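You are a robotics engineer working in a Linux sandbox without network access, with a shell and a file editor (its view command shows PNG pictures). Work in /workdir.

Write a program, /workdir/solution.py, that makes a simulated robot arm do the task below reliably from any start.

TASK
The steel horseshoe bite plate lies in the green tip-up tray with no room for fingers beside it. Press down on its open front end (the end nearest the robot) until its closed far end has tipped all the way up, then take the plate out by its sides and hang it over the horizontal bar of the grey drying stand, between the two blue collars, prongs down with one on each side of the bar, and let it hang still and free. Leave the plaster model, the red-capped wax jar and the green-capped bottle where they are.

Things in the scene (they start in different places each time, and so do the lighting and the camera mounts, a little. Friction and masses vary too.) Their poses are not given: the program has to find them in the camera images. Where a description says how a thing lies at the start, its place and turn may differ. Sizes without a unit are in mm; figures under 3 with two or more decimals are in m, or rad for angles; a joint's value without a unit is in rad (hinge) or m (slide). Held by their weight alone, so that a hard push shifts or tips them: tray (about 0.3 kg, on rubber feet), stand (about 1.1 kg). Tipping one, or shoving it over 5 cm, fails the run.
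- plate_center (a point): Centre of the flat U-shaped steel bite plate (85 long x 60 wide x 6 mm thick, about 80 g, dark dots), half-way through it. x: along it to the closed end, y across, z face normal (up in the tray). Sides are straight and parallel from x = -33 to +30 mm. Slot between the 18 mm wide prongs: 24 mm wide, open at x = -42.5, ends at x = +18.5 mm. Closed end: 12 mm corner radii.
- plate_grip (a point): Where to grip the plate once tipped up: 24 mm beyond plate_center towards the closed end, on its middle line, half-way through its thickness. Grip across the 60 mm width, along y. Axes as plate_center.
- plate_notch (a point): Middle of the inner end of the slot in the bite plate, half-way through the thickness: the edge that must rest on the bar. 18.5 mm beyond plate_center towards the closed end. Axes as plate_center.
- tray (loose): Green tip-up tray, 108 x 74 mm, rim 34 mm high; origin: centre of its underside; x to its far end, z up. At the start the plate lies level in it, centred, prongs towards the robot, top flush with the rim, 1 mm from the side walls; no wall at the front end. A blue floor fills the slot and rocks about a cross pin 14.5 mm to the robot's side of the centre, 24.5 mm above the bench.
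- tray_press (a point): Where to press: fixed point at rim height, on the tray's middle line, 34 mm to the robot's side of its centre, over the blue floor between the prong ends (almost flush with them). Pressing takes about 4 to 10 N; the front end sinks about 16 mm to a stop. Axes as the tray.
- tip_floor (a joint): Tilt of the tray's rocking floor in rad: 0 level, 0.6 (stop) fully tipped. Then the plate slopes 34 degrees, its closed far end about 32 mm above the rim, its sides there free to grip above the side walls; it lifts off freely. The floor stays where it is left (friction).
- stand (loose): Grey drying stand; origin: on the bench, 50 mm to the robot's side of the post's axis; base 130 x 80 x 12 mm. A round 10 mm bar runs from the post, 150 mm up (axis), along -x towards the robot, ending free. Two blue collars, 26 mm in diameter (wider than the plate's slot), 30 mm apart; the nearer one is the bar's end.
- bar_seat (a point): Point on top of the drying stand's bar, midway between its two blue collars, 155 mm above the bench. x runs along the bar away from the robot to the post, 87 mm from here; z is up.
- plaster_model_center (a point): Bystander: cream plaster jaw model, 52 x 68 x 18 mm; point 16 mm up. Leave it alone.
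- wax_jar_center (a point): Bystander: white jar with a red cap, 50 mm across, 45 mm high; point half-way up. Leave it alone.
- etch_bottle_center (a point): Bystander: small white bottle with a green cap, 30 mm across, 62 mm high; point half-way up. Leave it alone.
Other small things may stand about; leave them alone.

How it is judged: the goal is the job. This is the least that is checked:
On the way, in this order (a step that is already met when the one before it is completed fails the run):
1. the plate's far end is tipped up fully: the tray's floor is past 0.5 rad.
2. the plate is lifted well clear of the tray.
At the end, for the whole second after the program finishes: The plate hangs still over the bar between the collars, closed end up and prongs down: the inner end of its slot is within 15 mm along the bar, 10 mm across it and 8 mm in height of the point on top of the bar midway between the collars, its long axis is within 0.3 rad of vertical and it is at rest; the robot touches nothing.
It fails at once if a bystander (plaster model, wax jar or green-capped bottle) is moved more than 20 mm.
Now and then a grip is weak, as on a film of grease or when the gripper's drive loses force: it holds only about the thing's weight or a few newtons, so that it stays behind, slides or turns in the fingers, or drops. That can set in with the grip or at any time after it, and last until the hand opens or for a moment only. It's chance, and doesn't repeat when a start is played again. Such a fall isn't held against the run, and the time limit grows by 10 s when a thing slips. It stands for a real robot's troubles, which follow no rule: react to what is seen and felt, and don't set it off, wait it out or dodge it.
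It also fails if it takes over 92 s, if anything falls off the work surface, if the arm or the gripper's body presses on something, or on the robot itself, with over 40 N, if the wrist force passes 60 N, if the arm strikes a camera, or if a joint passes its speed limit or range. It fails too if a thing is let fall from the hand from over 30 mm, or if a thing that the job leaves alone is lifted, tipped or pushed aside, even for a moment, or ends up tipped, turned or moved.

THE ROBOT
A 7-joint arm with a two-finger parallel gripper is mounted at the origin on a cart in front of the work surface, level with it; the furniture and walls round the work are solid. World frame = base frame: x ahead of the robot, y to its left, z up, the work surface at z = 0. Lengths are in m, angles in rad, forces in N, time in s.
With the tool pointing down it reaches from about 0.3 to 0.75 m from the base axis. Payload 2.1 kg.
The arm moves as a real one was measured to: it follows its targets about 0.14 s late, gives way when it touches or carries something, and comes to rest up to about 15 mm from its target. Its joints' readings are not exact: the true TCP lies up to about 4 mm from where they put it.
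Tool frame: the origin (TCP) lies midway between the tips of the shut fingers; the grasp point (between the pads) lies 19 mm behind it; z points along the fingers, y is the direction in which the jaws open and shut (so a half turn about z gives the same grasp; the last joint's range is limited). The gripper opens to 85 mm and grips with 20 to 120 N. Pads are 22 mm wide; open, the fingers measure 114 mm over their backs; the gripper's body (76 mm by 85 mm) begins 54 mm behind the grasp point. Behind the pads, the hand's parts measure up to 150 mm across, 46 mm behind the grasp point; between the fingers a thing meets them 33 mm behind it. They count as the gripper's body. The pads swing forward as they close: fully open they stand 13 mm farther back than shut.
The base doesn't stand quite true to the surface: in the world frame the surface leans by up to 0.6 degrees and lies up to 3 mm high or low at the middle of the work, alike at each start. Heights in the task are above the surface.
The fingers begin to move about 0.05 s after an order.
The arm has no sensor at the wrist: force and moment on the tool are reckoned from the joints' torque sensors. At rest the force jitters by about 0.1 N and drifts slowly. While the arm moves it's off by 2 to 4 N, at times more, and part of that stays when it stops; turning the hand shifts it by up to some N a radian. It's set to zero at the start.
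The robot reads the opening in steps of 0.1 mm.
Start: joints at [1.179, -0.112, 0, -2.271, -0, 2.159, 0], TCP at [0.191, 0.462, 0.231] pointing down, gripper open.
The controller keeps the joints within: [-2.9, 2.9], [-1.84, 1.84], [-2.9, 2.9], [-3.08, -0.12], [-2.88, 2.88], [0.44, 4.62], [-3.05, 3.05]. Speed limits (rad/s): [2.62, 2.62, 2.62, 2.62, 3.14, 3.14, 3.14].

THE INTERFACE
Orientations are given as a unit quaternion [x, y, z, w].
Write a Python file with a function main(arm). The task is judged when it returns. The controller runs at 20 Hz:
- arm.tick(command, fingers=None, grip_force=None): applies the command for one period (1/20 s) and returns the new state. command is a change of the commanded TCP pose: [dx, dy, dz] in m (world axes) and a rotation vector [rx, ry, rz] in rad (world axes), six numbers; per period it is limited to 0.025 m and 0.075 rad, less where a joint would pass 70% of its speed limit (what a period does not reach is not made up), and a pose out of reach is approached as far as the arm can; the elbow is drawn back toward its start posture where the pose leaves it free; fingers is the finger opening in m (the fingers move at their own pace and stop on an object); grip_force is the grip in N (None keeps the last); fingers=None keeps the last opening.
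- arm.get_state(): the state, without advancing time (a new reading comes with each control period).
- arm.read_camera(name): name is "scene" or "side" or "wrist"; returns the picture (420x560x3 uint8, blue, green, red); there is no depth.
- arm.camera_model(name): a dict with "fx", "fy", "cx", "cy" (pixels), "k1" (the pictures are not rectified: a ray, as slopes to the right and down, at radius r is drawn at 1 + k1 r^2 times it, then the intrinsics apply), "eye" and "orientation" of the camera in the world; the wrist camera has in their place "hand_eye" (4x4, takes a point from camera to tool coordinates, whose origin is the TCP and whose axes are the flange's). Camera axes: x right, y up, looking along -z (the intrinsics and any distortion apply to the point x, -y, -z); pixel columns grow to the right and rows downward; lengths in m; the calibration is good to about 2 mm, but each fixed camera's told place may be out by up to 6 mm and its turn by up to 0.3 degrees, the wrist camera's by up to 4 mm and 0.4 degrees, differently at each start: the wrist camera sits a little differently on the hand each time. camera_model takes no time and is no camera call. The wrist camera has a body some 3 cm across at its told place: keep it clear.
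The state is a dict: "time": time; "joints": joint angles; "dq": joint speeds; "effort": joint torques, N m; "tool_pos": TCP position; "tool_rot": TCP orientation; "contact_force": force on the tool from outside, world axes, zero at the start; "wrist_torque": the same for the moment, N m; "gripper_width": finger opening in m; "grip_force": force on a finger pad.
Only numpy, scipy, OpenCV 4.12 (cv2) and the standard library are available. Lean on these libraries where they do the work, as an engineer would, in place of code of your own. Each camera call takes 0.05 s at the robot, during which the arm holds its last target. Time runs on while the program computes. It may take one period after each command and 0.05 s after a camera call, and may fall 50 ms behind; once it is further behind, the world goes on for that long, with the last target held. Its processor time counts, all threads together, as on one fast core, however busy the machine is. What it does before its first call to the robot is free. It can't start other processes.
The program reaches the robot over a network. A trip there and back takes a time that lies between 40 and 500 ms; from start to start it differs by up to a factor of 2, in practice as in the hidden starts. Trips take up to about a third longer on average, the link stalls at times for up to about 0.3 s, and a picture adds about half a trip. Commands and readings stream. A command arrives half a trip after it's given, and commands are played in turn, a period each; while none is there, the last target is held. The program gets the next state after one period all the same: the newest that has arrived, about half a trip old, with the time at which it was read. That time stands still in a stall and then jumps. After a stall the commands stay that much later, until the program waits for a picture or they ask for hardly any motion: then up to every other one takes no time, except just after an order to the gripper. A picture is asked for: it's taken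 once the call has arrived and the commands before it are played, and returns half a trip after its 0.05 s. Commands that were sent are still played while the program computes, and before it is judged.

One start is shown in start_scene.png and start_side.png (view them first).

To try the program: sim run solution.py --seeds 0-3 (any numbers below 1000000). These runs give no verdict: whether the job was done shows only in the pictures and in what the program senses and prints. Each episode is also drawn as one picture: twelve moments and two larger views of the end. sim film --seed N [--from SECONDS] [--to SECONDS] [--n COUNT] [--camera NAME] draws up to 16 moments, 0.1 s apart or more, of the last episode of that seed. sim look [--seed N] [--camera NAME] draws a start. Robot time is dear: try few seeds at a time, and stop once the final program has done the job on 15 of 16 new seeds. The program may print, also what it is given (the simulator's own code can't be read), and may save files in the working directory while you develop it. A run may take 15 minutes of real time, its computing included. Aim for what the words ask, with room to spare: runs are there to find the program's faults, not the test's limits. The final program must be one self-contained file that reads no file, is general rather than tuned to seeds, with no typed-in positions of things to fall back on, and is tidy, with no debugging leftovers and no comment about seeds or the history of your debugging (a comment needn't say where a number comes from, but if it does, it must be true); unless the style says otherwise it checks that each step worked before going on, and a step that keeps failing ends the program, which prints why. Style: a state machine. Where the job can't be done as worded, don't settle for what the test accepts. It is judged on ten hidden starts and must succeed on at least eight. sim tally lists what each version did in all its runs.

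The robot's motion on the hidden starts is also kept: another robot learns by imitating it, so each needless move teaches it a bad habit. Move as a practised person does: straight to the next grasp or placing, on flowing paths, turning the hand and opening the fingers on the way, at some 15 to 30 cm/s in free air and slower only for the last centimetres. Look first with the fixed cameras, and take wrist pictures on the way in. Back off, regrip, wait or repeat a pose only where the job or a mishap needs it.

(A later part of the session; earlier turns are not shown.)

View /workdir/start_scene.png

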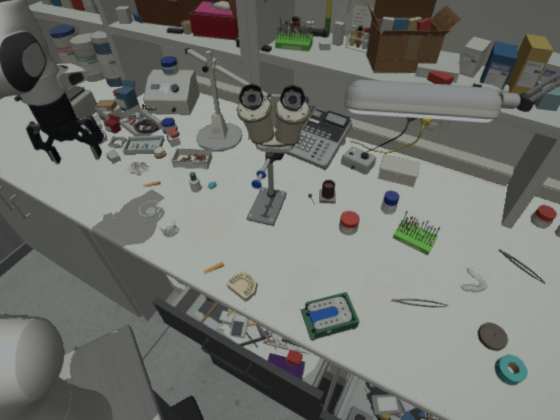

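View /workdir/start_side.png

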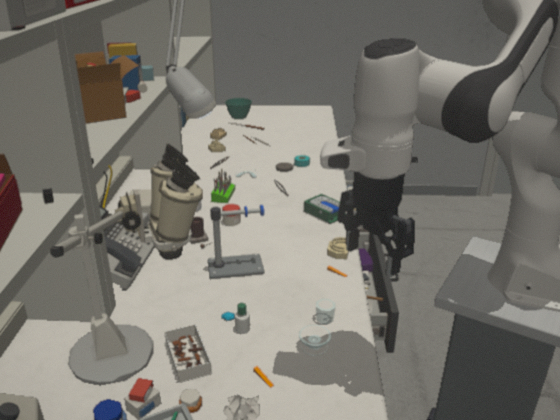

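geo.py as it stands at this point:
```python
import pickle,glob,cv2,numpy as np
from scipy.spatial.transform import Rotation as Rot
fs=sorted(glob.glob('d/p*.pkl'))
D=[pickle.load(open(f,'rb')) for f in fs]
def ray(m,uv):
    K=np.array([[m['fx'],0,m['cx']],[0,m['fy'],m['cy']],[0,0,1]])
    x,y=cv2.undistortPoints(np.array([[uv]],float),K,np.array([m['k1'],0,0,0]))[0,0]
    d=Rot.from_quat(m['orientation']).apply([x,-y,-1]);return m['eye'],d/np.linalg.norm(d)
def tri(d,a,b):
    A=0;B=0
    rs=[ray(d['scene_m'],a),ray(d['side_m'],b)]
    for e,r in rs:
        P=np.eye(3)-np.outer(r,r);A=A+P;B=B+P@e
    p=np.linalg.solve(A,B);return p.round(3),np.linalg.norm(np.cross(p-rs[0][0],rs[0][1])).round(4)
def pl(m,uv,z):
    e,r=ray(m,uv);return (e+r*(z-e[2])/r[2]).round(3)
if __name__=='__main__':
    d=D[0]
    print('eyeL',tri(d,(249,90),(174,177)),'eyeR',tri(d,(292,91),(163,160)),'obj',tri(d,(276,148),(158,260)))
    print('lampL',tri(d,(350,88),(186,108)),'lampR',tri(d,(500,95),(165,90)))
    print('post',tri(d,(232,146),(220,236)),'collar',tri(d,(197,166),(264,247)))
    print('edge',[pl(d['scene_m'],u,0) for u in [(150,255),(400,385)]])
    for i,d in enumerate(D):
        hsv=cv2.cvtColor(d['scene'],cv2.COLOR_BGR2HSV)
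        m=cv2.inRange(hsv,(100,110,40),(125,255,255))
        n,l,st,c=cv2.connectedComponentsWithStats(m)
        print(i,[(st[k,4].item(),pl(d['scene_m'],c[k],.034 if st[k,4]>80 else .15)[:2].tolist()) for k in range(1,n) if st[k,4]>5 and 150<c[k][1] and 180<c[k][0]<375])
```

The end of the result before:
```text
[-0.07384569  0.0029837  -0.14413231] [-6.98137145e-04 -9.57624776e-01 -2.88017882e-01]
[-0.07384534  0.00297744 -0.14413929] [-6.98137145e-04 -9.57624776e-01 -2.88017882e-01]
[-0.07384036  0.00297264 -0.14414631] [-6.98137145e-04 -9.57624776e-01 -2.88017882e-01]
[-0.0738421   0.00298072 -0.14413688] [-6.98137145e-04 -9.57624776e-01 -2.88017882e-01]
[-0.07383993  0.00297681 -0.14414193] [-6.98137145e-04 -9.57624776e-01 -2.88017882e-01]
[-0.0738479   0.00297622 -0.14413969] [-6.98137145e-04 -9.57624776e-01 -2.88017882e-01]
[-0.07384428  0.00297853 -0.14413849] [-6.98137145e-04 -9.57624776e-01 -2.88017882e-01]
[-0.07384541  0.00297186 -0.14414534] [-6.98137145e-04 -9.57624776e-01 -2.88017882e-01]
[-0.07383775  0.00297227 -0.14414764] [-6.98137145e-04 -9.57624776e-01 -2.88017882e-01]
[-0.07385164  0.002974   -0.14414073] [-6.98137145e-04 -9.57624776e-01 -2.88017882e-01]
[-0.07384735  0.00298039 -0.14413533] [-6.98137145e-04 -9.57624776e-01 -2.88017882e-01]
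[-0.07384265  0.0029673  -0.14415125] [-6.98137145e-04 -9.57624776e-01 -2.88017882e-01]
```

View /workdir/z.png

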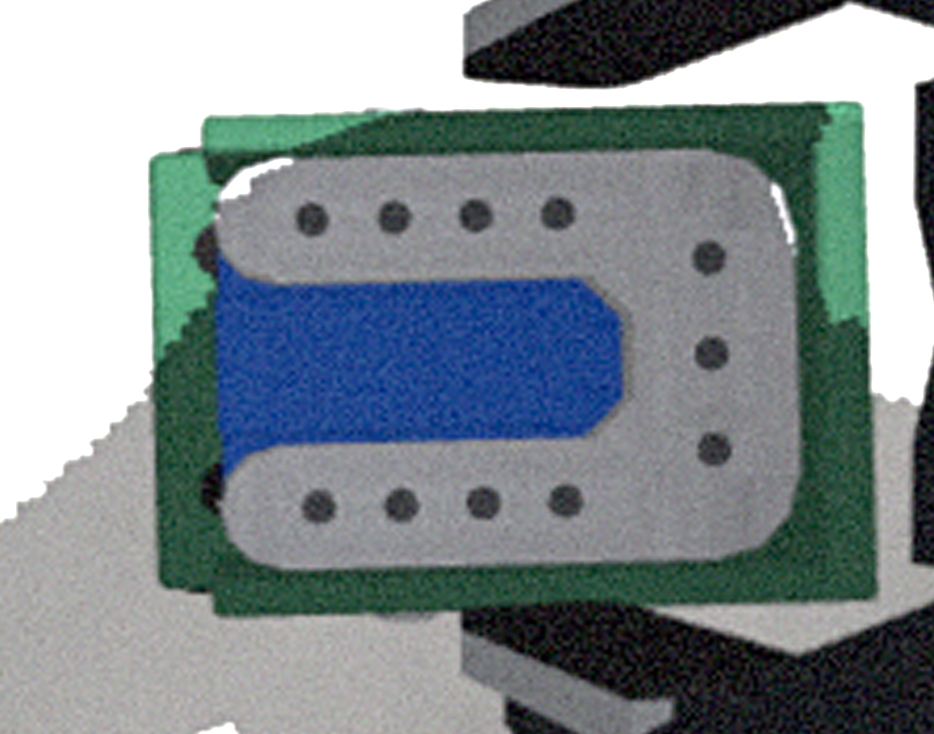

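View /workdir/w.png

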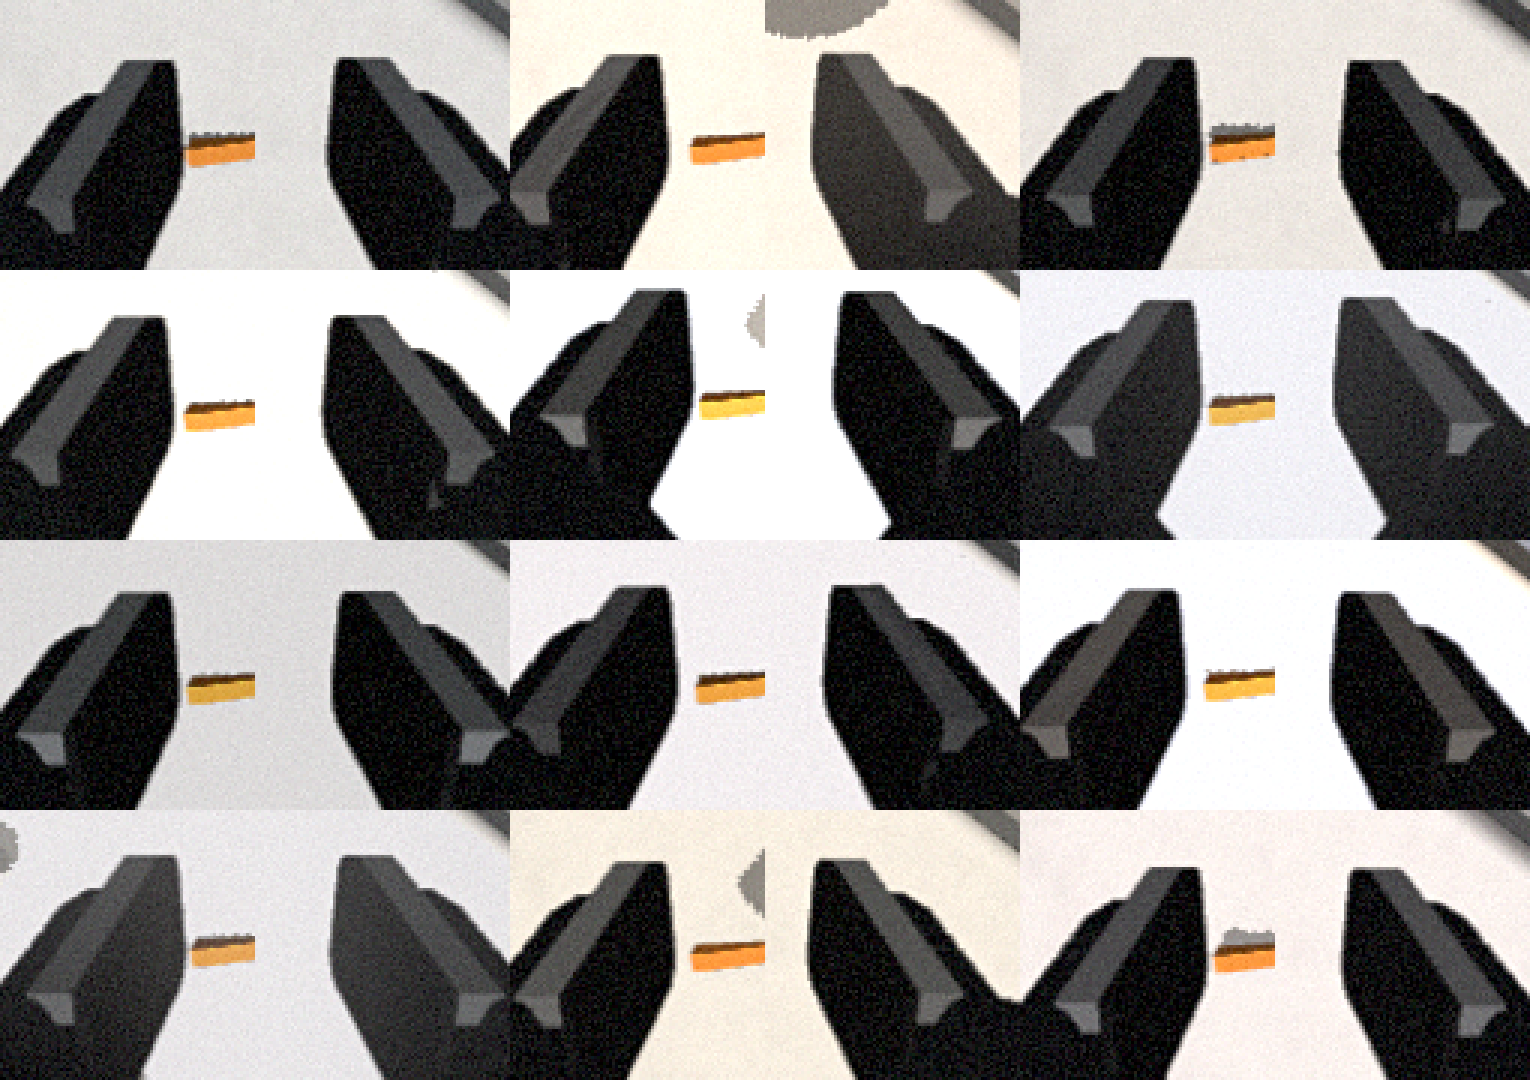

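```bash
cd /workdir; cat > m2.py <<'E'
from geo import *
d=D[7]
a=cv2.resize(d['side'][30:330,100:300],None,fx=3,fy=3,interpolation=cv2.INTER_CUBIC)
b=cv2.resize(d['scene'][0:300,200:560],None,fx=3,fy=3,interpolation=cv2.INTER_CUBIC)
cv2.imwrite('z.png',np.hstack([a,b]))
def blue(im):
    f=im.astype('f');return np.clip((f[...,0]-np.maximum(f[...,1],f[...,2]))/(f[...,0]+20),0,1)
cv2.imwrite('w.png',np.vstack([np.hstack([cv2.resize(np.vstack([blue(d['scene'])[130:330,170:370],blue(d['side'])[170:260,170:370]])*500,None,fx=1.5,fy=1.5) for d in D[i:i+6]]) for i in (0,6)]))
E
python3 m2.py
```

View /workdir/z.png

View /workdir/w.png

```text
[ WARN:0@0.358] global loadsave.cpp:1063 imwrite_ Unsupported depth image for selected encoder is fallbacked to CV_8U.
```

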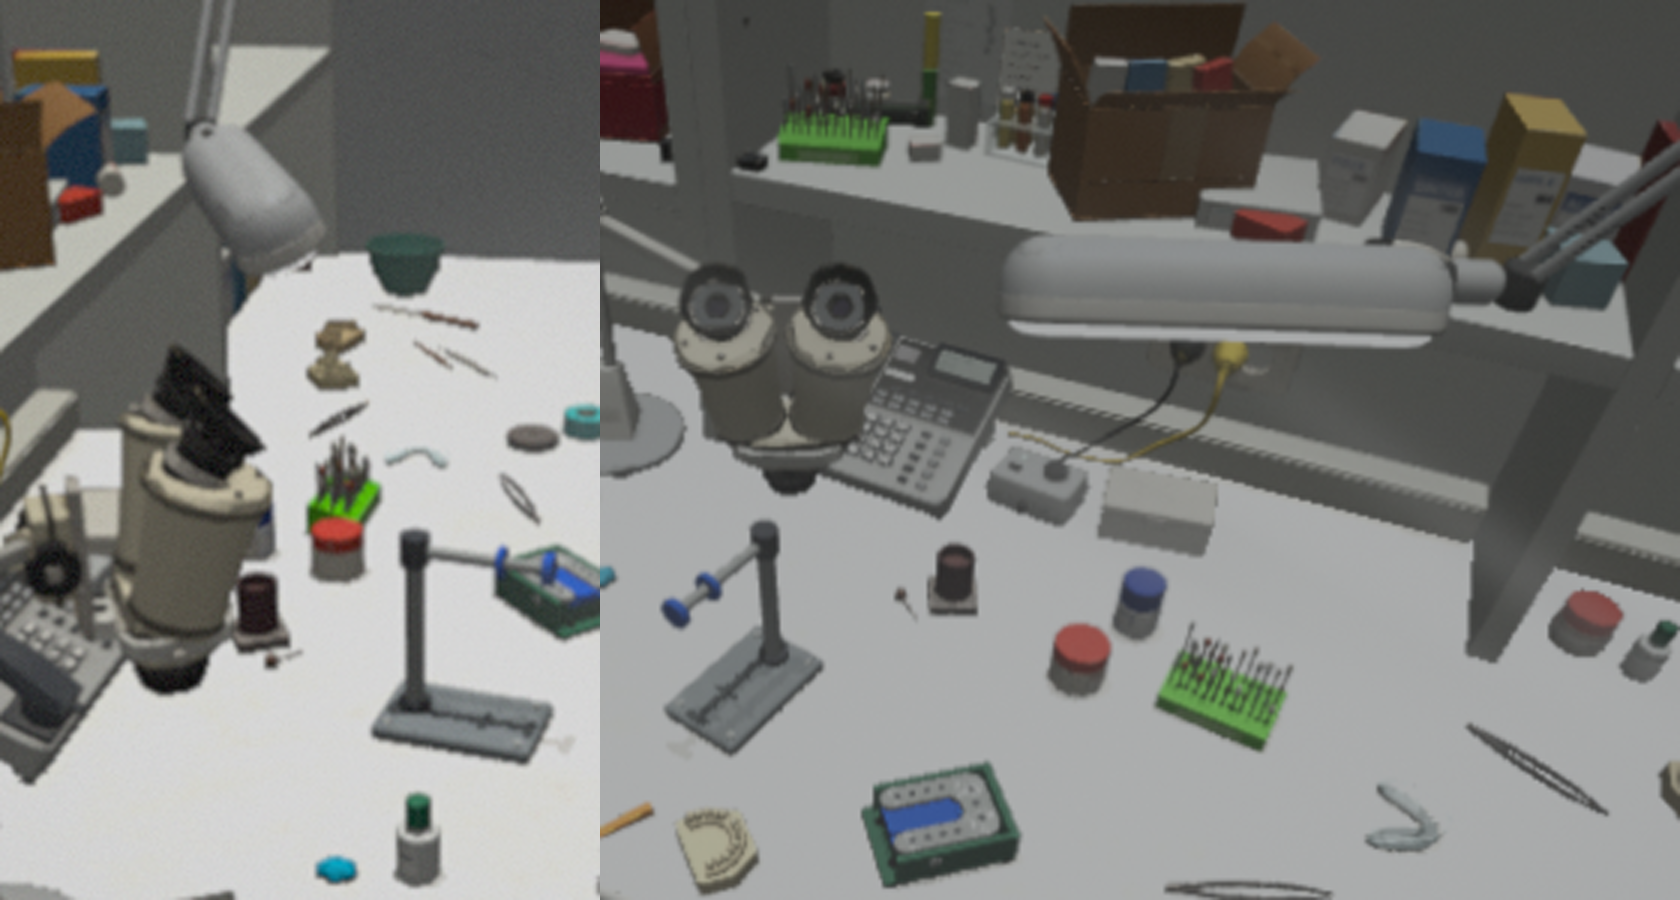

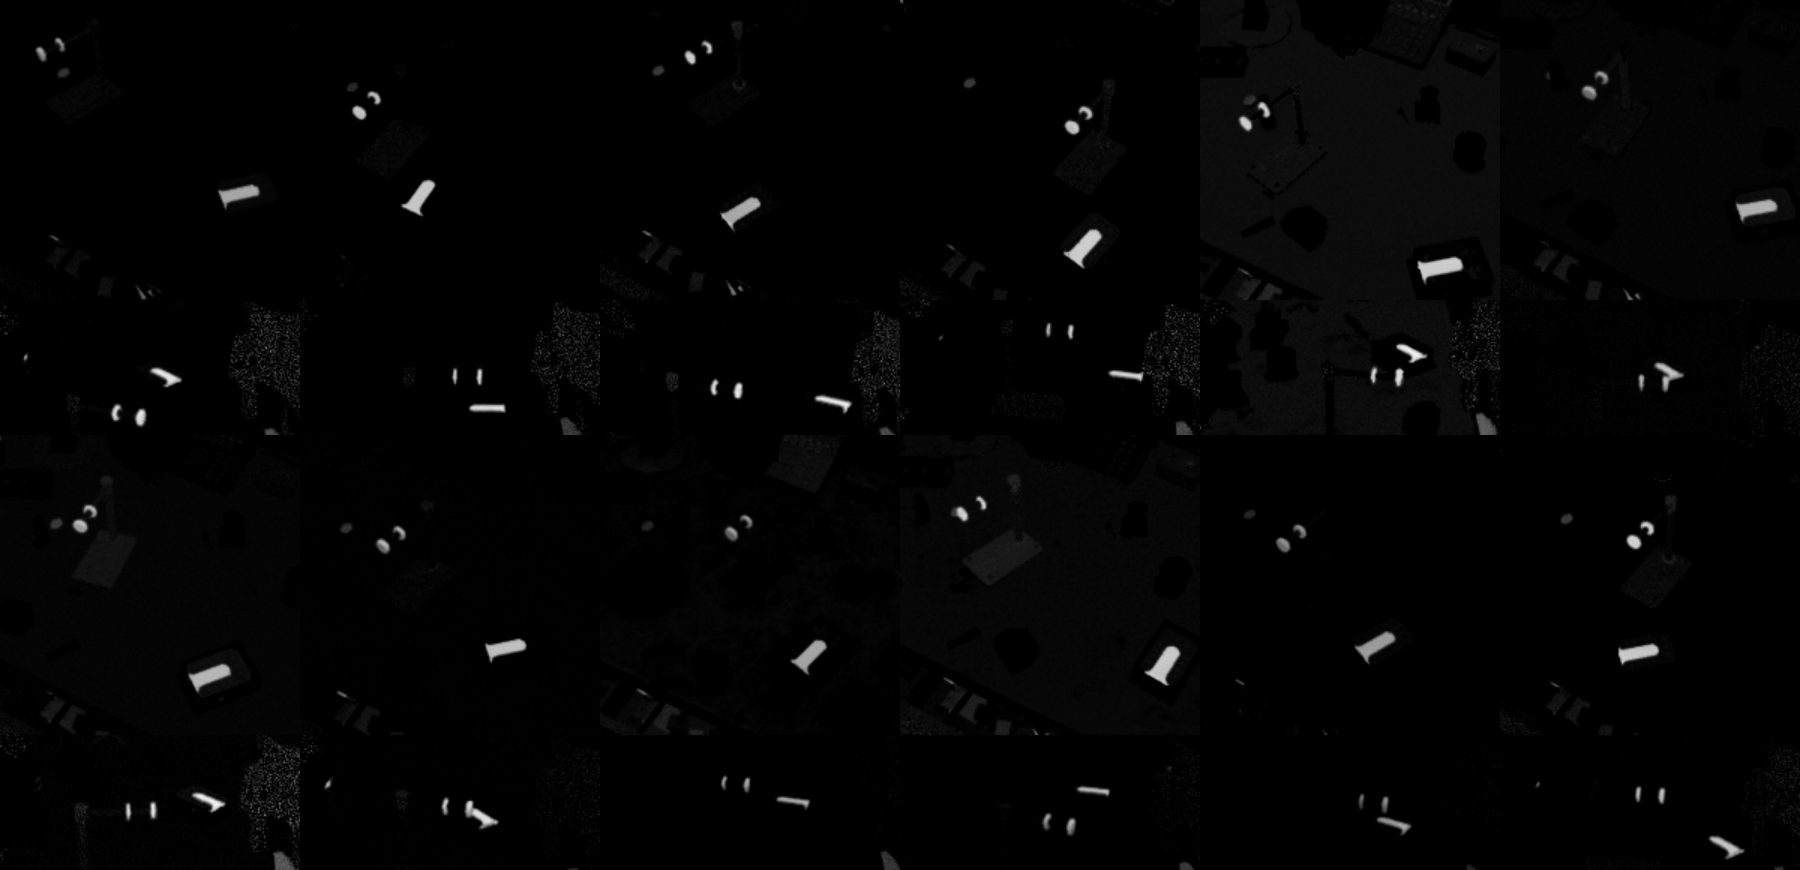

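```bash
cd /workdir; cat > solution.py <<'E'
"""Tip the bite plate up in its tray, take it by its sides and hang it on the drying stand.

The fixed cameras find the tray and the stand. The wrist camera then measures the plate (from its
dots) and the stand (from its collars) on the way in. Poses are 4x4 matrices; units are m, rad, N.
"""
from collections import Counter, deque

import cv2
import numpy as np
from scipy.interpolate import BPoly
from scipy.optimize import least_squares
from scipy.spatial.distance import cdist
from scipy.spatial.transform import Rotation, Slerp

MM = 1e-3
DT = 0.05
UP = np.array([0.0, 0.0, 1.0])

# Plate, in the frame of plate_center.
PLATE_WIDTH = 60 * MM
PLATE_GRIP = np.array([24, 0, 0]) * MM
PLATE_NOTCH = np.array([18.5, 0, 0]) * MM
PLATE_CORNERS = np.array([(x, y, 0) for x in (-42.5, 0, 42.5) for y in (-25, 25)]) * MM
DOTS = np.array([(x, y, 3) for y in (21, -21) for x in (-28.3, -16.3, -4.3, 7.7)]
                + [(30, y, 3) for y in (14, 0, -14)]) * MM
DOT_SIZE = 4.8 * MM

# Tray, in its own frame.
RIM = 34 * MM
PLATE_LEVEL = np.array([0, 0, 31]) * MM
TRAY_PRESS = np.array([-34, 0, 34]) * MM
TRAY_PIN = np.array([-14.5, 0, 24.5]) * MM
FLOOR_STOP = 0.6

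# Stand, in the frame of bar_seat.
SEAT_HEIGHT = 155 * MM
BAR_RADIUS = 5 * MM
COLLAR_RADIUS = 13 * MM
COLLAR_FACES = np.array([(-21, -15), (15, 21)]) * MM
STAND_SKELETON = np.array([(x, 0, -5) for x in range(-20, 88, 12)]
                          + [(87, 0, z) for z in range(0, -150, -15)]) * MM

# Hand, in the tool frame.
PAD_HALF = 11 * MM
PAD_SETBACK_OPEN = 13 * MM
PAD_SETBACK_GRIP = 5.4 * MM
HAND_BALLS = np.array([(0, -42, -15, 18), (0, 42, -15, 18), (0, -50, -65, 28), (0, 50, -65, 28),
                       (0, 0, -100, 50), (-74, 0, -144, 28), (0, 0, -180, 55)]) * MM

# Choices. A hand's pitch is positive when its fingers point away from the robot.
TRAY_PITCH = -0.21
PICK_PITCH = -0.52
OPEN = 0.085
GRIP_FORCE = 70.0
PRESS_FORCE = 14.0
CRUISE = 0.28


class StepFailed(Exception):
    """The job can't go on."""


# ---------------------------------------------------------------- geometry

def pose(position=(0, 0, 0), yaw=0.0, pitch=0.0):
    """A frame whose x axis heads along yaw and rises by pitch."""
    frame = np.eye(4)
    frame[:3, :3] = Rotation.from_euler("ZY", [yaw, -pitch]).as_matrix()
    frame[:3, 3] = position
    return frame


def pose_from(position, rotation):
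    frame = pose(position)
    frame[:3, :3] = rotation.as_matrix()
    return frame


def hand_pose(position, yaw, pitch):
    return pose(position, yaw, pitch) @ np.diag([1.0, -1.0, -1.0, 1.0])


def apply(frame, points):
    return np.asarray(points, float) @ frame[:3, :3].T + frame[:3, 3]


def shifted(frame, offset):
    return pose(offset) @ frame


def backed_off(tool, distance):
    return tool @ pose((0, 0, -distance))


def yaw_of(frame):
    """Heading, read from the y axis so that it holds at any pitch."""
    return np.arctan2(-frame[0, 1], frame[1, 1])


def pitch_of(frame):
    return np.arctan2(frame[2, 0], frame[2, 2])


def difference(to, start):
    """Translation and rotation vector, in world axes, that take start to `to`."""
    turn = Rotation.from_matrix(to[:3, :3] @ start[:3, :3].T)
    return np.r_[to[:3, 3] - start[:3, 3], turn.as_rotvec()]


def displaced(frame, twist):
    turn = Rotation.from_rotvec(twist[3:]) * Rotation.from_matrix(frame[:3, :3])
    return pose_from(frame[:3, 3] + twist[:3], turn)


# ---------------------------------------------------------------- vision

class View:
    """A picture and the pose of its camera (OpenCV axes: x right, y down, z ahead)."""

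    def __init__(self, image, model, frame):
        self.image = image
        self.frame = frame @ np.diag([1.0, -1.0, -1.0, 1.0])
        self.matrix = np.array([[model["fx"], 0, model["cx"]], [0, model["fy"], model["cy"]], [0, 0, 1]])
        self.distortion = np.array([model["k1"], 0, 0, 0])

    def project(self, points):
        local = apply(np.linalg.inv(self.frame), points)
        slope = np.clip(local[..., :2] / np.maximum(local[..., 2:], 0.01), -1.5, 1.5)
        slope = slope * (1 + self.distortion[0] * np.sum(slope ** 2, -1, keepdims=True))
        return slope * np.diag(self.matrix)[:2] + self.matrix[:2, 2]

    def on_level(self, pixels, height):
        """Where the pixels' rays meet a horizontal plane."""
        slope = cv2.undistortPoints(np.reshape(pixels, (-1, 1, 2)).astype(float), self.matrix, self.distortion)
        rays = np.c_[slope[:, 0], np.ones(len(slope))] @ self.frame[:3, :3].T
        return self.frame[:3, 3] + rays * (height - self.frame[2, 3]) / rays[:, 2:]

    def scale_at(self, point):
        """Pixels per metre."""
        return self.matrix[0, 0] / max(apply(np.linalg.inv(self.frame), point)[2], 0.08)

    def blueness(self):
        blue, green, red = cv2.split(cv2.GaussianBlur(self.image.astype(np.float32), (0, 0), 0.6))
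        return np.maximum(blue - np.maximum(green, red), 0) / (blue + 20)

    def greenness(self):
        blue, green, red = cv2.split(self.image.astype(np.float32))
        return np.maximum(green - np.maximum(red, 0.9 * blue), 0) / (green + 20)

    def grey(self):
        return cv2.GaussianBlur(cv2.cvtColor(self.image, cv2.COLOR_BGR2GRAY).astype(np.float32), (0, 0), 0.7)


def sample(image, pixels):
    """Bilinear samples at pixels of shape (n, m, 2); zero outside the image."""
    return cv2.remap(image, pixels.astype(np.float32), None, cv2.INTER_LINEAR)


def within_reach(points):
    distance = np.linalg.norm(points[..., :2], axis=-1)
    return (distance > 0.25) & (distance < 0.85)


def find_tray(view):
    """The tray's pose, from the blue floor that shows in the plate's slot and the green rim round it."""
    count, labels, stats, _ = cv2.connectedComponentsWithStats(np.uint8(view.blueness() > 0.15))
    green = view.greenness()
    rim = np.array([(x, y, 34) for x in range(-35, 50, 10) for y in (-35, 35)]) * MM
    best, best_score = None, 0.4
    for label in 1 + np.flatnonzero(stats[1:, cv2.CC_STAT_AREA] > 60):
        points = view.on_level(np.argwhere(labels == label)[:, ::-1], RIM)
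        middle = points.mean(0)
        spread, axes = np.linalg.eigh(np.cov(points[:, :2].T))
        if not (within_reach(middle) and 12 * MM < np.sqrt(spread[1]) < 26 * MM):
            continue
        along = axes[:, 1] * np.sign(axes[:, 1] @ middle[:2])
        tray = pose(np.r_[middle[:2] + 14 * MM * along, 0], np.arctan2(along[1], along[0]))
        score = np.mean(sample(cv2.dilate(green, None), view.project(apply(tray, rim))[None]) > 0.08)
        if score > best_score:
            best, best_score = tray, score
    return best


def find_stand(scene, side):
    """The pose of bar_seat: two blue collars at the bar's height on which both fixed cameras agree."""
    blue = np.minimum(scene.blueness(), 0.3)
    side_blue = cv2.dilate(np.minimum(side.blueness(), 0.3), np.ones((13, 11)))
    points = scene.on_level(np.argwhere(blue > 0.1)[:, ::-1], SEAT_HEIGHT - BAR_RADIUS)
    points = points[within_reach(points) & (sample(side_blue, side.project(points)[None])[0] > 0.07)]
    if not len(points):
        return None
    points = points[::1 + len(points) // 300]
    turns = np.arange(-1.3, 1.31, 0.1)
    yaws = (np.arctan2(points[:, 1], points[:, 0])[:, None] + turns).ravel()
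    along = np.c_[np.cos(yaws), np.sin(yaws), np.zeros_like(yaws)][:, None]
    across = np.cross(UP, along)
    spacing = np.ptp(COLLAR_FACES.mean(1))
    near = np.repeat(points, len(turns), 0)[:, None]
    angles = np.linspace(0, 2 * np.pi, 6, endpoint=False)[:, None]
    ring = np.cos(angles) * across + np.sin(angles) * UP
    scores = []
    for centre in (near, near + spacing * along):
        inside = sample(blue, scene.project(centre + 0.7 * COLLAR_RADIUS * ring)).mean(1)
        outside = sample(blue, scene.project(centre + 1.7 * COLLAR_RADIUS * ring)).mean(1)
        scores.append(np.minimum(inside - outside, sample(side_blue, side.project(centre))[:, 0]))
    score = np.minimum(*scores) + 0.3 * np.maximum(*scores)
    best = np.argmax(score)
    if score[best] < 0.04:
        return None
    seat = pose(near[best, 0] + 0.5 * spacing * along[best, 0] + BAR_RADIUS * UP, yaws[best])
    fitted = fit_collars(scene, seat, height_tolerance=0.1 * MM, reach=8 * MM)
    return seat if fitted is None else fitted


def fit_collars(view, seat, height_tolerance, reach):
    """Refine the seat's pose until the collars' outlines lie on the edges of the blue near them."""
    angles = np.linspace(0, 2 * np.pi, 32, endpoint=False)
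    normals = np.c_[np.cos(angles), np.sin(angles)]
    rims = np.array([[(x, *(COLLAR_RADIUS * n - (0, BAR_RADIUS))) for x in faces for n in normals]
                     for faces in COLLAR_FACES])
    scale = view.scale_at(seat[:3, 3])

    def moved(x):
        return pose(seat[:3, 3] + x[:3] * MM, yaw_of(seat) + x[3] / 50)

    def outside(x, pixels):
        """Signed distance of each pixel from each collar's outline."""
        support = (view.project(apply(moved(x), rims)) @ normals.T).max(1)
        return ((pixels @ normals.T)[None] - support[:, None]).max(2)

    blue = view.blueness()
    pixels = np.argwhere(blue > 0.1)[:, ::-1]
    pixels = pixels[np.linalg.norm(pixels - view.project(seat[:3, 3]), axis=1) < (35 * MM + reach) * scale]
    if len(pixels) < 20:
        return None
    level = 0.45 * np.percentile(blue[pixels[:, 1], pixels[:, 0]], 75)
    low, high = np.maximum(pixels.min(0) - 3, 0), pixels.max(0) + 4
    zoom = 3
    patch = cv2.resize(blue[low[1]:high[1], low[0]:high[0]], None, fx=zoom, fy=zoom)
    mask = np.uint8(patch > level)

    drawn = view.project(apply(seat, rims))
    origin = drawn.min((0, 1)) - 3
    template = np.zeros(np.int32(np.ptp(drawn, axis=(0, 1)) + 7)[::-1], np.float32)
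    for outline in drawn:
        cv2.fillConvexPoly(template, cv2.convexHull(np.int32(np.rint(outline - origin))), 1.0)
    template -= 0.4 * cv2.dilate(template, None, iterations=3)
    match = cv2.filter2D(np.float32(blue > level), -1, template, anchor=(0, 0), borderType=cv2.BORDER_CONSTANT)
    allowed = cv2.circle(np.zeros(blue.shape, np.uint8), np.int32(origin), int(reach * scale) + 1, 1, -1)
    slide = np.array(cv2.minMaxLoc(match, allowed)[3]) - origin
    start = view.on_level(view.project(seat[:3, 3]) + slide, seat[2, 3])[0] - seat[:3, 3]
    x = np.r_[start / MM, 0]

    contours = cv2.findContours(mask, cv2.RETR_LIST, cv2.CHAIN_APPROX_NONE)[0]
    edge = (np.concatenate(contours)[:, 0] + 0.5) / zoom - 0.5 + low
    edge = edge[np.abs(outside(x, edge).min(0)) < 5 * MM * scale]
    if len(edge) < 30:
        return None
    edge = edge[::1 + len(edge) // 150]
    for softness in (1.5, 0.4):
        x = least_squares(lambda x: np.r_[outside(x, edge).min(0) + 0.5 / zoom, 0.7 * x[2] * MM / height_tolerance],
                          x, loss="cauchy", f_scale=softness, xtol=1e-3, ftol=1e-3, max_nfev=12).x
    on_outline = np.abs(outside(x, edge)) < 1.0
    return moved(x) if on_outline.mean(1).min() > 0.12 else None


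def wrist_mount(image, model, opening):
    """The wrist camera's pose on the hand, shifted so that the open fingertips project where they are seen."""
    told = model["hand_eye"]
    view = View(image, model, told)
    shade = np.sqrt(view.grey())
    steps = np.arange(-16, 16.01, 0.25)

    def edge_offset(points, normal):
        profile = sample(shade, points[:, None] + steps[:, None] * normal).mean(0)
        rise = profile[4:] - profile[:-4]
        peak = np.clip(np.argmax(rise), 4, len(rise) - 5)
        near = slice(peak - 4, peak + 5)
        return np.average(steps[2:-2][near], weights=np.maximum(rise[near], 1e-3))

    corners, seen = [], []
    for side in (-1, 1):
        corner = np.array([-PAD_HALF, side * opening / 2, -PAD_SETBACK_OPEN])
        pixel, far = view.project([corner, corner + (2 * PAD_HALF, 0, 0)])
        inward = np.array([np.sign(view.matrix[0, 2] - pixel[0]), 0])
        upward = np.array([0, -1])
        slide = np.zeros(2)
        for _ in range(2):
            face = pixel + slide + np.linspace(0.3, 0.6, 8)[:, None] * (far - pixel)
            slide += edge_offset(face, inward) * inward
            tip = pixel + slide - np.linspace(4, 12, 8)[:, None] * inward
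            slide += edge_offset(tip, upward) * upward
        corners.append(corner)
        seen.append(pixel + slide)
    fit = least_squares(lambda x: (view.project(corners - x * MM) - seen).ravel(), np.zeros(3))
    return shifted(told, fit.x * MM) if np.abs(fit.x).max() < 7 and fit.cost < 3 else told


def find_dots(view, centre, radius):
    """Centres of the dark round spots of about a plate dot's size near a point, the likeliest first."""
    scale = view.scale_at(centre)
    size = DOT_SIZE * scale
    grey = view.grey() + 8
    span = int(0.8 * size + 1) * 2 + 1
    ground = cv2.morphologyEx(grey, cv2.MORPH_CLOSE, cv2.getStructuringElement(cv2.MORPH_ELLIPSE, (span, span)))
    depth = 1 - grey / ground
    _, labels, stats, centres = cv2.connectedComponentsWithStats(np.uint8(depth > 0.22), connectivity=4)
    area = stats[:, cv2.CC_STAT_AREA]
    plausible = ((area > 0.18 * size ** 2) & (area < 1.7 * size ** 2) & (stats[:, 2:4].max(1) < 1.6 * size + 1)
                 & (np.linalg.norm(centres - view.project(centre), axis=1) < radius * scale))
    spots = []
    for label in np.flatnonzero(plausible):
        left, top, width, height = stats[label, :4]
        window = np.s_[top:top + height, left:left + width]
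        moments = cv2.moments((depth[window] - 0.2) * (labels[window] == label))
        spread = np.linalg.eigvalsh([[moments["mu20"], moments["mu11"]], [moments["mu11"], moments["mu02"]]])
        if spread[0] > 0.12 * spread[1] and ground[window].mean() > 35:
            spots.append((left + moments["m10"] / moments["m00"], top + moments["m01"] / moments["m00"],
                          moments["m00"] * spread[0] / spread[1]))
    return np.array(sorted(spots, key=lambda spot: -spot[2])).reshape(-1, 3)[:30, :2]


def find_plate(view, centre, radius=70 * MM):
    """The plate's pose, with z on the side that faces the camera, from its dots near a point."""
    spots = find_dots(view, centre, radius)
    if len(spots) < 7:
        return None
    scale = view.scale_at(centre)
    free = np.full(view.image.shape[:2], 255, np.uint8)
    free[tuple(np.int32(np.rint(spots[:, ::-1].T)))] = 0
    nearness = np.exp(-(cv2.distanceTransform(free, cv2.DIST_L2, 3) / (3 * MM * scale)) ** 2)
    triples = spots[np.indices((len(spots),) * 3).reshape(3, -1).T]
    guesses = []
    for anchors in ((0, 3, 6), (4, 7, 2), (1, 5, 9), (1, 3, 8), (5, 7, 10)):
        inverse = np.linalg.inv(np.c_[DOTS[list(anchors), :2], np.ones(3)])
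        affine = inverse @ triples
        area = (affine[:, 0, 1] * affine[:, 1, 0] - affine[:, 0, 0] * affine[:, 1, 1]) / scale ** 2
        stretch = np.sum(affine[:, :2] ** 2, (1, 2)) / scale ** 2
        affine = affine[(area > 0.28 * stretch) & (stretch > 0.7) & (stretch < 3.6)]
        if len(affine):
            laid = np.c_[DOTS[:, :2], np.ones(len(DOTS))] @ affine
            guesses += list(laid[np.argsort(-sample(nearness, laid).sum(1))[:2]])

    best, best_score = None, 6.0
    for laid in guesses:
        for tolerance in (4 * MM, 2.5 * MM, 1.2 * MM):
            gaps = cdist(laid, spots)
            found = gaps.min(1) < tolerance * scale
            if found.sum() < 7:
                break
            pairs = DOTS[found], spots[gaps.argmin(1)[found]], view.matrix, view.distortion
            solved, turn, place = cv2.solvePnP(*pairs, flags=cv2.SOLVEPNP_IPPE)
            if not (solved and np.isfinite(turn).all()):
                break
            turn, place = cv2.solvePnPRefineLM(*pairs, turn, place)
            plate = view.frame @ pose_from(place.ravel(), Rotation.from_rotvec(turn.ravel()))
            laid = view.project(apply(plate, DOTS))
        else:
            score = np.exp(-cdist(laid, spots).min(1) ** 2).sum()
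            if score > best_score:
                best, best_score = plate, score
    return best


# ---------------------------------------------------------------- motion

class Servo:
    """Makes the hand follow a reference pose in spite of the joints' friction and the link's delay.

    The arm behaves as a spring between the commanded and the actual pose, with dry friction in each
    joint. The command leads the reference by the stretch that friction takes; a slow trim removes the rest.
    """

    LINKS = ((0, 0.333, 0), (0, 0, -1), (0, 0.316, 1), (0.0825, 0, 1), (-0.0825, 0.384, -1), (0, 0, 1), (0.088, 0, 1))
    FLANGE, TOOL = 0.107, 0.281
    JOINT_SPRING = np.diag([40.0, 30, 50, 25, 35, 25, 10])
    FLANGE_SPRING = np.diag([400.0, 400, 400, 15, 15, 15])
    FRICTION = np.array([0.55, 1.0, 0.55, 0.85, 0.9, 0.47, 0.4])
    SAG = np.array([0, -0.7, 0, 0.6, 0, 0, 0])

    def __init__(self, arm):
        self.arm = arm
        self.state = arm.get_state()
        self.command = self.reference = self.tool
        self.history = deque([self.reference] * 24, maxlen=24)
        self.forces = deque([self.state["contact_force"]] * 4, maxlen=4)
        self.sliding = np.zeros(7)
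        self.trim = np.zeros(6)
        self.lead = np.zeros(6)
        self.delay = 3

    @property
    def tool(self):
        return pose_from(self.state["tool_pos"], Rotation.from_quat(self.state["tool_rot"]))

    @property
    def force(self):
        return np.mean(self.forces, 0)

    @property
    def width(self):
        return self.state["gripper_width"]

    def picture(self, name):
        before = self.state["time"]
        image = self.arm.read_camera(name)
        self.state = self.arm.get_state()
        trip = (self.state["time"] - before - DT) / 1.5
        self.delay = int(np.clip(round(0.5 * self.delay + 0.5 * trip / DT), 1, 10))
        self.history.extend([self.reference] * self.delay)
        return image, self.arm.camera_model(name)

    def jacobians(self):
        """At the flange and at the TCP."""
        frame, axes, origins = np.eye(4), [], []
        for (reach, rise, twist), angle in zip(self.LINKS, self.state["joints"]):
            c, s, flat = np.cos(angle), np.sin(angle), 1 - abs(twist)
            frame = frame @ [[c, -s, 0, reach], [s * flat, c * flat, -twist, -rise * twist],
                             [s * twist, c * twist, flat, rise * flat], [0, 0, 0, 1]]
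            axes.append(frame[:3, 2])
            origins.append(frame[:3, 3])
        return [np.c_[np.cross(axes, apply(frame, (0, 0, length)) - origins), axes].T
                for length in (self.FLANGE, self.TOOL)]

    def step(self, reference, fingers=None, yield_z=False):
        """One period towards a new reference. With yield_z, errors in height are left to the contact."""
        flange, jacobian = self.jacobians()
        inverse = np.linalg.pinv(jacobian)
        twist = difference(reference, self.reference)
        self.reference = reference
        self.history.appendleft(reference)

        tool = self.tool
        recent = [self.history[self.delay + age] for age in range(1, 6)]
        error = difference(min(recent, key=lambda past: np.linalg.norm(past[:3, 3] - tool[:3, 3])), tool)
        if yield_z:
            error[2] = 0
        pace = np.linalg.norm(difference(reference, recent[-1]) * (1, 1, 1, 0.2, 0.2, 0.2)) / ((self.delay + 5) * DT)
        calm = np.exp(-(pace / 0.07) ** 2)
        self.trim += calm * error * np.repeat((0.35, 0.2), 3) / (self.delay + 4)

        drift = (np.eye(7) - inverse @ jacobian) @ self.state["dq"] * DT
        push = (inverse @ twist + drift) / 0.0015 + calm * inverse @ error / 0.015
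        self.sliding = np.clip(self.sliding + np.clip(push, -0.7, 0.7), -1, 1)
        spring = self.JOINT_SPRING + flange.T @ self.FLANGE_SPRING @ flange
        stretch = jacobian @ np.linalg.solve(spring, self.FRICTION * self.sliding + self.SAG)
        self.lead += 0.5 * (stretch + 0.06 * twist / DT - self.lead)

        change = difference(displaced(reference, self.lead + self.trim), self.command)
        joint_step = np.abs(inverse @ change).max()
        change /= max(1, np.linalg.norm(change[:3]) / 0.023, np.linalg.norm(change[3:]) / 0.07, joint_step / 0.08)
        self.command = displaced(self.command, change)
        self.state = self.arm.tick(change, fingers, None if fingers is None else GRIP_FORCE)
        self.forces.append(self.state["contact_force"])

    def follow(self, path, speed=CRUISE, fingers=None, until=None, yield_z=False):
        """Run along a dense list of poses. Returns False if `until` cut the move short.

        fingers is (opening, share of the path after which to order it).
        """
        places = path[:, :3, 3]
        turns = Rotation.from_matrix(path[:, :3, :3])
        lengths = np.hypot(np.linalg.norm(np.diff(places, axis=0), axis=1),
                           0.25 * (turns[1:] * turns[:-1].inv()).magnitude()) + 1e-7
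        travelled = np.r_[0, np.cumsum(lengths)]
        total = travelled[-1]
        marks = [0.0]
        while marks[-1] < total:
            left = total - marks[-1]
            pace = min(speed, 0.7 * DT * len(marks), np.sqrt(0.9 * left), 0.025 + 3 * left)
            marks.append(min(total, marks[-1] + pace * DT))
        marks = np.clip(np.convolve(np.pad(marks[1:], 2, constant_values=(0, total)), np.ones(3) / 3, "valid"), 0, total)
        spin = Slerp(travelled, turns)
        for mark in marks:
            place = [np.interp(mark, travelled, axis) for axis in places.T]
            order = fingers[0] if fingers and mark >= fingers[1] * total else None
            if order is not None:
                fingers = None
            self.step(pose_from(place, spin(mark)), order, yield_z)
            if until and until():
                return False
        return True

    def curve(self, goal, via=(), turning=(0.0, 1.0)):
        """A Bezier path from the reference to goal; the hand turns over the given part of it."""
        share = np.linspace(0, 1, 60)
        controls = np.array([self.reference[:3, 3], *via, goal[:3, 3]])
        turned = np.clip((share - turning[0]) / (turning[1] - turning[0]), 0, 1)
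        spin = Slerp([0, 1], Rotation.from_matrix([self.reference[:3, :3], goal[:3, :3]]))
        path = np.tile(np.eye(4), (len(share), 1, 1))
        path[:, :3, 3] = BPoly(controls[:, None], [0, 1])(share)
        path[:, :3, :3] = spin(turned ** 2 * (3 - 2 * turned)).as_matrix()
        return path

    def settle(self, tolerance=np.inf, patience=1.0):
        """Hold until the hand is all but still, and within tolerance of the reference."""
        for _ in range(int(patience / DT)):
            self.step(self.reference)
            speed = np.linalg.norm(self.jacobians()[1][:3] @ self.state["dq"])
            if speed < 0.02 and np.linalg.norm(self.state["tool_pos"] - self.reference[:3, 3]) < tolerance:
                return

    def hold(self, seconds, fingers=None, until=None, yield_z=False):
        for tick in range(int(round(seconds / DT))):
            self.step(self.reference, None if tick else fingers, yield_z)
            if until and until():
                return


# ---------------------------------------------------------------- the job

class Job:
    """State machine: each state is a method that acts, checks the result and returns the next state."""

    MAX_VISITS = 5

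    def __init__(self, arm):
        self.servo = Servo(arm)
        self.mount = None       # wrist camera in the tool frame
        self.tray = None
        self.seat = None
        self.plate = None       # in the world, as last seen
        self.held = None        # plate in the tool frame

    def run(self):
        state, visits = self.survey, Counter()
        while state:
            name = state.__name__
            visits[name] += 1
            if visits[name] > self.MAX_VISITS:
                raise StepFailed(f"step '{name}' keeps failing")
            print(f"{self.servo.state['time']:5.1f} s  {name}")
            state = state()

    # Helpers

    def fixed_view(self, name):
        image, model = self.servo.picture(name)
        return View(image, model, pose_from(model["eye"], Rotation.from_quat(model["orientation"])))

    def wrist_view(self):
        self.servo.settle()
        image, model = self.servo.picture("wrist")
        return View(image, model, self.servo.tool @ self.mount)

    def plate_lost(self):
        return self.servo.width < PLATE_WIDTH - 8 * MM

    def travel(self, goal, rise=0.0, drop=0.0, turning=(0.0, 1.0), **options):
        """Leave upwards and arrive from above, on the lowest arc that keeps clear of the stand."""
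        balls = HAND_BALLS
        if self.held is not None:
            balls = np.r_[balls, np.c_[apply(self.held, PLATE_CORNERS), np.full(len(PLATE_CORNERS), 5 * MM)]]
        stand = apply(self.seat, STAND_SKELETON)
        start, end = self.servo.reference[:3, 3], goal[:3, 3]
        for extra in np.arange(0, 0.31, 0.03):
            leave = [start + 0.5 * rise * UP, start + (rise + extra) * UP] if rise else [(2 * start + end) / 3 + extra * UP]
            arrive = 0.8 * end + 0.2 * start
            arrive[2] = end[2] + drop + extra
            path = self.servo.curve(goal, [*leave, arrive], turning)
            gaps = np.array([(cdist(apply(tool, balls[:, :3]), stand).min(1) - balls[:, 3]).min() for tool in path])
            if gaps.min() > min(45 * MM, gaps[0] - 5 * MM, gaps[-1] - 5 * MM):
                break
        return self.servo.follow(path, **options)

    def press_pose(self):
        """The shut fingertips' far edge, which is the lower one, on tray_press."""
        tool = hand_pose(apply(self.tray, TRAY_PRESS), yaw_of(self.tray), TRAY_PITCH)
        return tool @ pose((-PAD_HALF, 0, 0))

    def grip_pose(self):
        """The pads on the plate's sides at plate_grip, their tips short of the rim."""
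        slope = pitch_of(self.plate)
        return self.plate @ hand_pose(PLATE_GRIP, 0, TRAY_PITCH - slope) @ pose((0, 0, 10.5 * MM + PAD_SETBACK_GRIP))

    def hang_pose(self):
        """The tool pose that puts the held plate upright with its notch on the seat."""
        return self.seat @ pose(pitch=np.pi / 2) @ pose(-PLATE_NOTCH) @ np.linalg.inv(self.held)

    # States

    def survey(self):
        scene, side = self.fixed_view("scene"), self.fixed_view("side")
        self.mount = wrist_mount(*self.servo.picture("wrist"), self.servo.width)
        self.tray, self.seat = find_tray(scene), find_stand(scene, side)
        if self.tray is None or self.seat is None:
            print("the tray or the stand is not seen")
            return self.survey
        return self.approach

    def approach(self):
        """Go above the tray and measure it from the plate that lies level in it."""
        hover = backed_off(self.press_pose(), 70 * MM) @ pose((15 * MM, 0, 0))
        self.travel(hover, drop=0.1, fingers=(0.05, 0.3))
        plate = find_plate(self.wrist_view(), apply(self.tray, PLATE_LEVEL))
        if plate is None:
            print("the plate is not seen in the tray")
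            return self.approach
        tray = pose(plate[:3, 3] - PLATE_LEVEL, yaw_of(plate))
        self.seat = shifted(self.seat, (tray[:3, 3] - self.tray[:3, 3]) * (1, 1, 0))
        self.tray = tray
        return self.press

    def press(self):
        """Push the floor's front end down until it stands on its stop."""
        servo, touch = self.servo, self.press_pose()
        above = shifted(touch, 6 * MM * UP)
        servo.follow(servo.curve(above, [above[:3, 3] + 25 * MM * UP]), speed=0.15, fingers=(0.0, 0.0))
        unloaded = servo.force[2]

        def on_stop():
            sunk, push = touch[2, 3] - servo.tool[2, 3], servo.force[2] - unloaded
            return push > 1.6 * PRESS_FORCE or (push > PRESS_FORCE and sunk > 9 * MM)

        servo.follow(servo.curve(shifted(touch, -60 * MM * UP)), speed=0.04, until=on_stop, yield_z=True)
        return self.inspect

    def inspect(self):
        """Rise and open on the way to the plate's far end, and see that it has tipped all the way."""
        servo = self.servo
        self.plate = self.tray @ pose(TRAY_PIN, pitch=FLOOR_STOP) @ pose(PLATE_LEVEL - TRAY_PIN)
        ready = backed_off(self.grip_pose(), 35 * MM)
        above = self.press_pose()[:3, 3] + 35 * MM * UP
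        servo.follow(servo.curve(ready, [above, above + 15 * MM * UP]), speed=0.2, fingers=(OPEN, 0.5), yield_z=True)
        servo.hold(1.0, until=lambda: servo.width > 0.05)
        plate = find_plate(self.wrist_view(), self.plate[:3, 3])
        if plate is None:
            raise StepFailed("the plate is not seen after the press")
        if pitch_of(plate) < FLOOR_STOP - 0.06:
            print(f"the plate has tipped by only {pitch_of(plate):.2f} rad")
            return self.press
        self.plate = pose(plate[:3, 3], yaw_of(plate), pitch_of(plate))
        return self.grip

    def grip(self):
        servo, goal = self.servo, self.grip_pose()
        servo.follow(servo.curve(goal, [backed_off(goal, 20 * MM)[:3, 3]] * 2, (0, 0.6)), speed=0.1)
        servo.settle(1.5 * MM)
        servo.hold(1.5, fingers=0.0, until=lambda: servo.state["grip_force"] > 0.4 * GRIP_FORCE)
        if abs(servo.width - PLATE_WIDTH) > 4 * MM:
            raise StepFailed("the fingers missed the plate")
        self.held = np.linalg.inv(servo.tool) @ self.plate
        return self.carry

    def carry(self):
        """Lift straight out of the tray and swing the plate upright, to just above the bar."""
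        goal = shifted(self.hang_pose(), 90 * MM * UP)
        if not self.travel(goal, rise=0.2, drop=0.03, turning=(0.1, 0.95), until=self.plate_lost):
            raise StepFailed("lost")
        return self.align

    def align(self):
        """Measure the plate in the hand and the collars in one picture."""
        view = self.wrist_view()
        tool = self.servo.tool
        plate = find_plate(view, (tool @ self.held)[:3, 3])
        seat = fit_collars(view, self.seat, height_tolerance=4 * MM, reach=30 * MM)
        if plate is None or seat is None:
            print("the plate or the collars are not seen")
            return self.align
        self.held, self.seat = np.linalg.inv(tool) @ plate, seat
        return self.lower

    def lower(self):
        servo, goal = self.servo, self.hang_pose()
        over = goal[:3, 3] + 70 * MM * UP
        servo.follow(servo.curve(shifted(goal, -1 * MM * UP), [over] * 3, (0, 0.5)), speed=0.12)
        servo.hold(0.2, yield_z=True)
        self.wrist_view()
        return self.release

    def release(self):
        servo = self.servo
        servo.hold(1.0, fingers=OPEN, until=lambda: servo.width > PLATE_WIDTH + 8 * MM, yield_z=True)
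        self.held = None
        servo.follow(servo.curve(backed_off(servo.reference, 70 * MM)), speed=0.2)
        return self.verify

    def verify(self):
        for _ in range(6):
            plate = find_plate(self.wrist_view(), self.seat[:3, 3])
            print(difference(plate @ pose(PLATE_NOTCH), self.seat @ pose(pitch=np.pi / 2)).round(4))
        return None


def main(arm):
    try:
        Job(arm).run()
    except StepFailed as reason:
        print(f"stopped: {reason}")
E
cat > wrap.py <<'E'

# ---- development wrapper
import pickle, time as _t
_main=main
class _Arm:
    def __init__(s,a): s.a=a; s.log=[]; s.pics=[]
    def __getattr__(s,n): return getattr(s.a,n)
    def tick(s,c,f=None,g=None):
        st=s.a.tick(c,f,g); sv=s.job.servo
        s.log.append(dict(c=np.array(c),f=f,s=st,ref=sv.reference,cmd=sv.command,trim=sv.trim.copy(),sl=sv.sliding.copy(),delay=sv.delay)); return st
    def read_camera(s,n):
        im=s.a.read_camera(n); j=s.job
        s.pics.append(dict(n=n,im=im,m=s.a.camera_model(n),s=s.a.get_state(),i=len(s.log),mount=j.mount,tray=j.tray,seat=j.seat,plate=j.plate,held=j.held)); return im
def main(arm):
    a=_Arm(arm); a.job=Job(a)
    if 'HOOK' in globals(): HOOK(a)
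    try: a.job.run()
    except StepFailed as r: print('stopped:',r)
    finally:
        key='%d'%(abs(arm.camera_model('scene')['eye'][0])*1e6)
        print('key',key); pickle.dump((a.log,a.pics),open('d/r%s.pkl'%key,'wb'))
E
cat > t1.py <<'E'
import time,pickle,glob
from solution import *
np.set_printoptions(precision=4,suppress=True,linewidth=200)
def fv(im,m): return View(im,m,pose_from(m['eye'],Rotation.from_quat(m['orientation'])))
D=[pickle.load(open(f,'rb')) for f in sorted(glob.glob('d/p*.pkl'))]
for d in D:
    t0=time.time();sc=fv(d['scene'],d['scene_m']);sd=fv(d['side'],d['side_m'])
    t=find_tray(sc);s=find_stand(sc,sd);M=wrist_mount(d['wrist'],d['wrist_m'],.0854)
    print(t[:2,3],'%.2f'%yaw_of(t),s[:3,3],'%.2f'%yaw_of(s),(M-d['wrist_m']['hand_eye'])[:3,3]*1e3,'%.2f'%(time.time()-t0))
log,pics=pickle.load(open(sorted(glob.glob('d/e*.pkl'))[0],'rb'))
d=D[0];M=wrist_mount(d['wrist'],d['wrist_m'],.0854);s0=find_stand(fv(d['scene'],d['scene_m']),fv(d['side'],d['side_m']))
for n,im,m,s in pics:
    if n=='wrist':
        v=View(im,m,pose_from(s['tool_pos'],Rotation.from_quat(s['tool_rot']))@M)
        t0=time.time();p=find_plate(v,[.607,.03,.031]);t1=time.time();c=fit_collars(v,s0,.004,.03)
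        print(None if p is None else (p[:3,3],yaw_of(p).round(3),pitch_of(p).round(3)),None if c is None else (c[:3,3],yaw_of(c).round(3)),round(t1-t0,3),round(time.time()-t1,3))
E
python3 t1.py
```

```text
[0.6085 0.0301] -0.29 [0.4523 0.3835 0.155 ] 0.04 [-3.2945 -0.5033  4.0611] 0.09
[0.4839 0.1556] 0.54 [0.453  0.2653 0.155 ] 0.32 [-2.8617 -4.4011  3.0999] 0.06
[0.4721 0.0829] 0.11 [0.5187 0.3266 0.155 ] 0.23 [-4.1501 -1.0613  2.4521] 0.06
[0.5091 0.0293] 0.39 [0.561  0.1585 0.155 ] 0.31 [-0.8625 -1.5508  4.5282] 0.06
[ 0.572  -0.0385] -0.39 [0.4377 0.2785 0.155 ] 0.17 [ 1.7424 -0.6662  1.2454] 0.06
[ 0.6377 -0.0067] -0.34 [0.492  0.2646 0.155 ] 0.57 [-0.4312 -1.6577 -0.577 ] 0.05
[0.5554 0.0146] -0.18 [0.4956 0.3116 0.155 ] 0.67 [-1.2852 -0.4951  5.62  ] 0.06
[0.573  0.0407] -0.34 [0.4875 0.2477 0.155 ] 0.16 [-1.224  -2.751   3.8168] 0.05
[0.5832 0.0359] 0.26 [0.5683 0.2357 0.155 ] 0.31 [-2.1417 -2.9789  3.7445] 0.05
[ 0.6104 -0.0174] 0.41 [0.465  0.3194 0.155 ] 0.21 [-1.2718 -0.1059  3.3279] 0.05
[0.5383 0.0725] 0.05 [0.4772 0.238  0.155 ] 0.23 [-3.4296 -4.1416  0.9358] 0.05
[0.4614 0.0992] -0.32 [0.5239 0.2239 0.155 ] 0.35 [-4.3952 -0.521   1.5259] 0.05
None None 0.006 0.005
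(array([0.6121, 0.0282, 0.0346]), np.float64(-0.295), np.float64(-0.008)) (array([0.4541, 0.3768, 0.1471]), np.float64(0.15)) 0.018 0.023
(array([0.6079, 0.0307, 0.0324]), np.float64(-0.293), np.float64(-0.028)) None 0.02 0.005
None None 0.013 0.004
None None 0.018 0.005
(array([0.6083, 0.0314, 0.0332]), np.float64(-0.29), np.float64(-0.026)) None 0.023 0.004
None (array([0.4508, 0.3749, 0.1499]), np.float64(0.153)) 0.009 0.023
```

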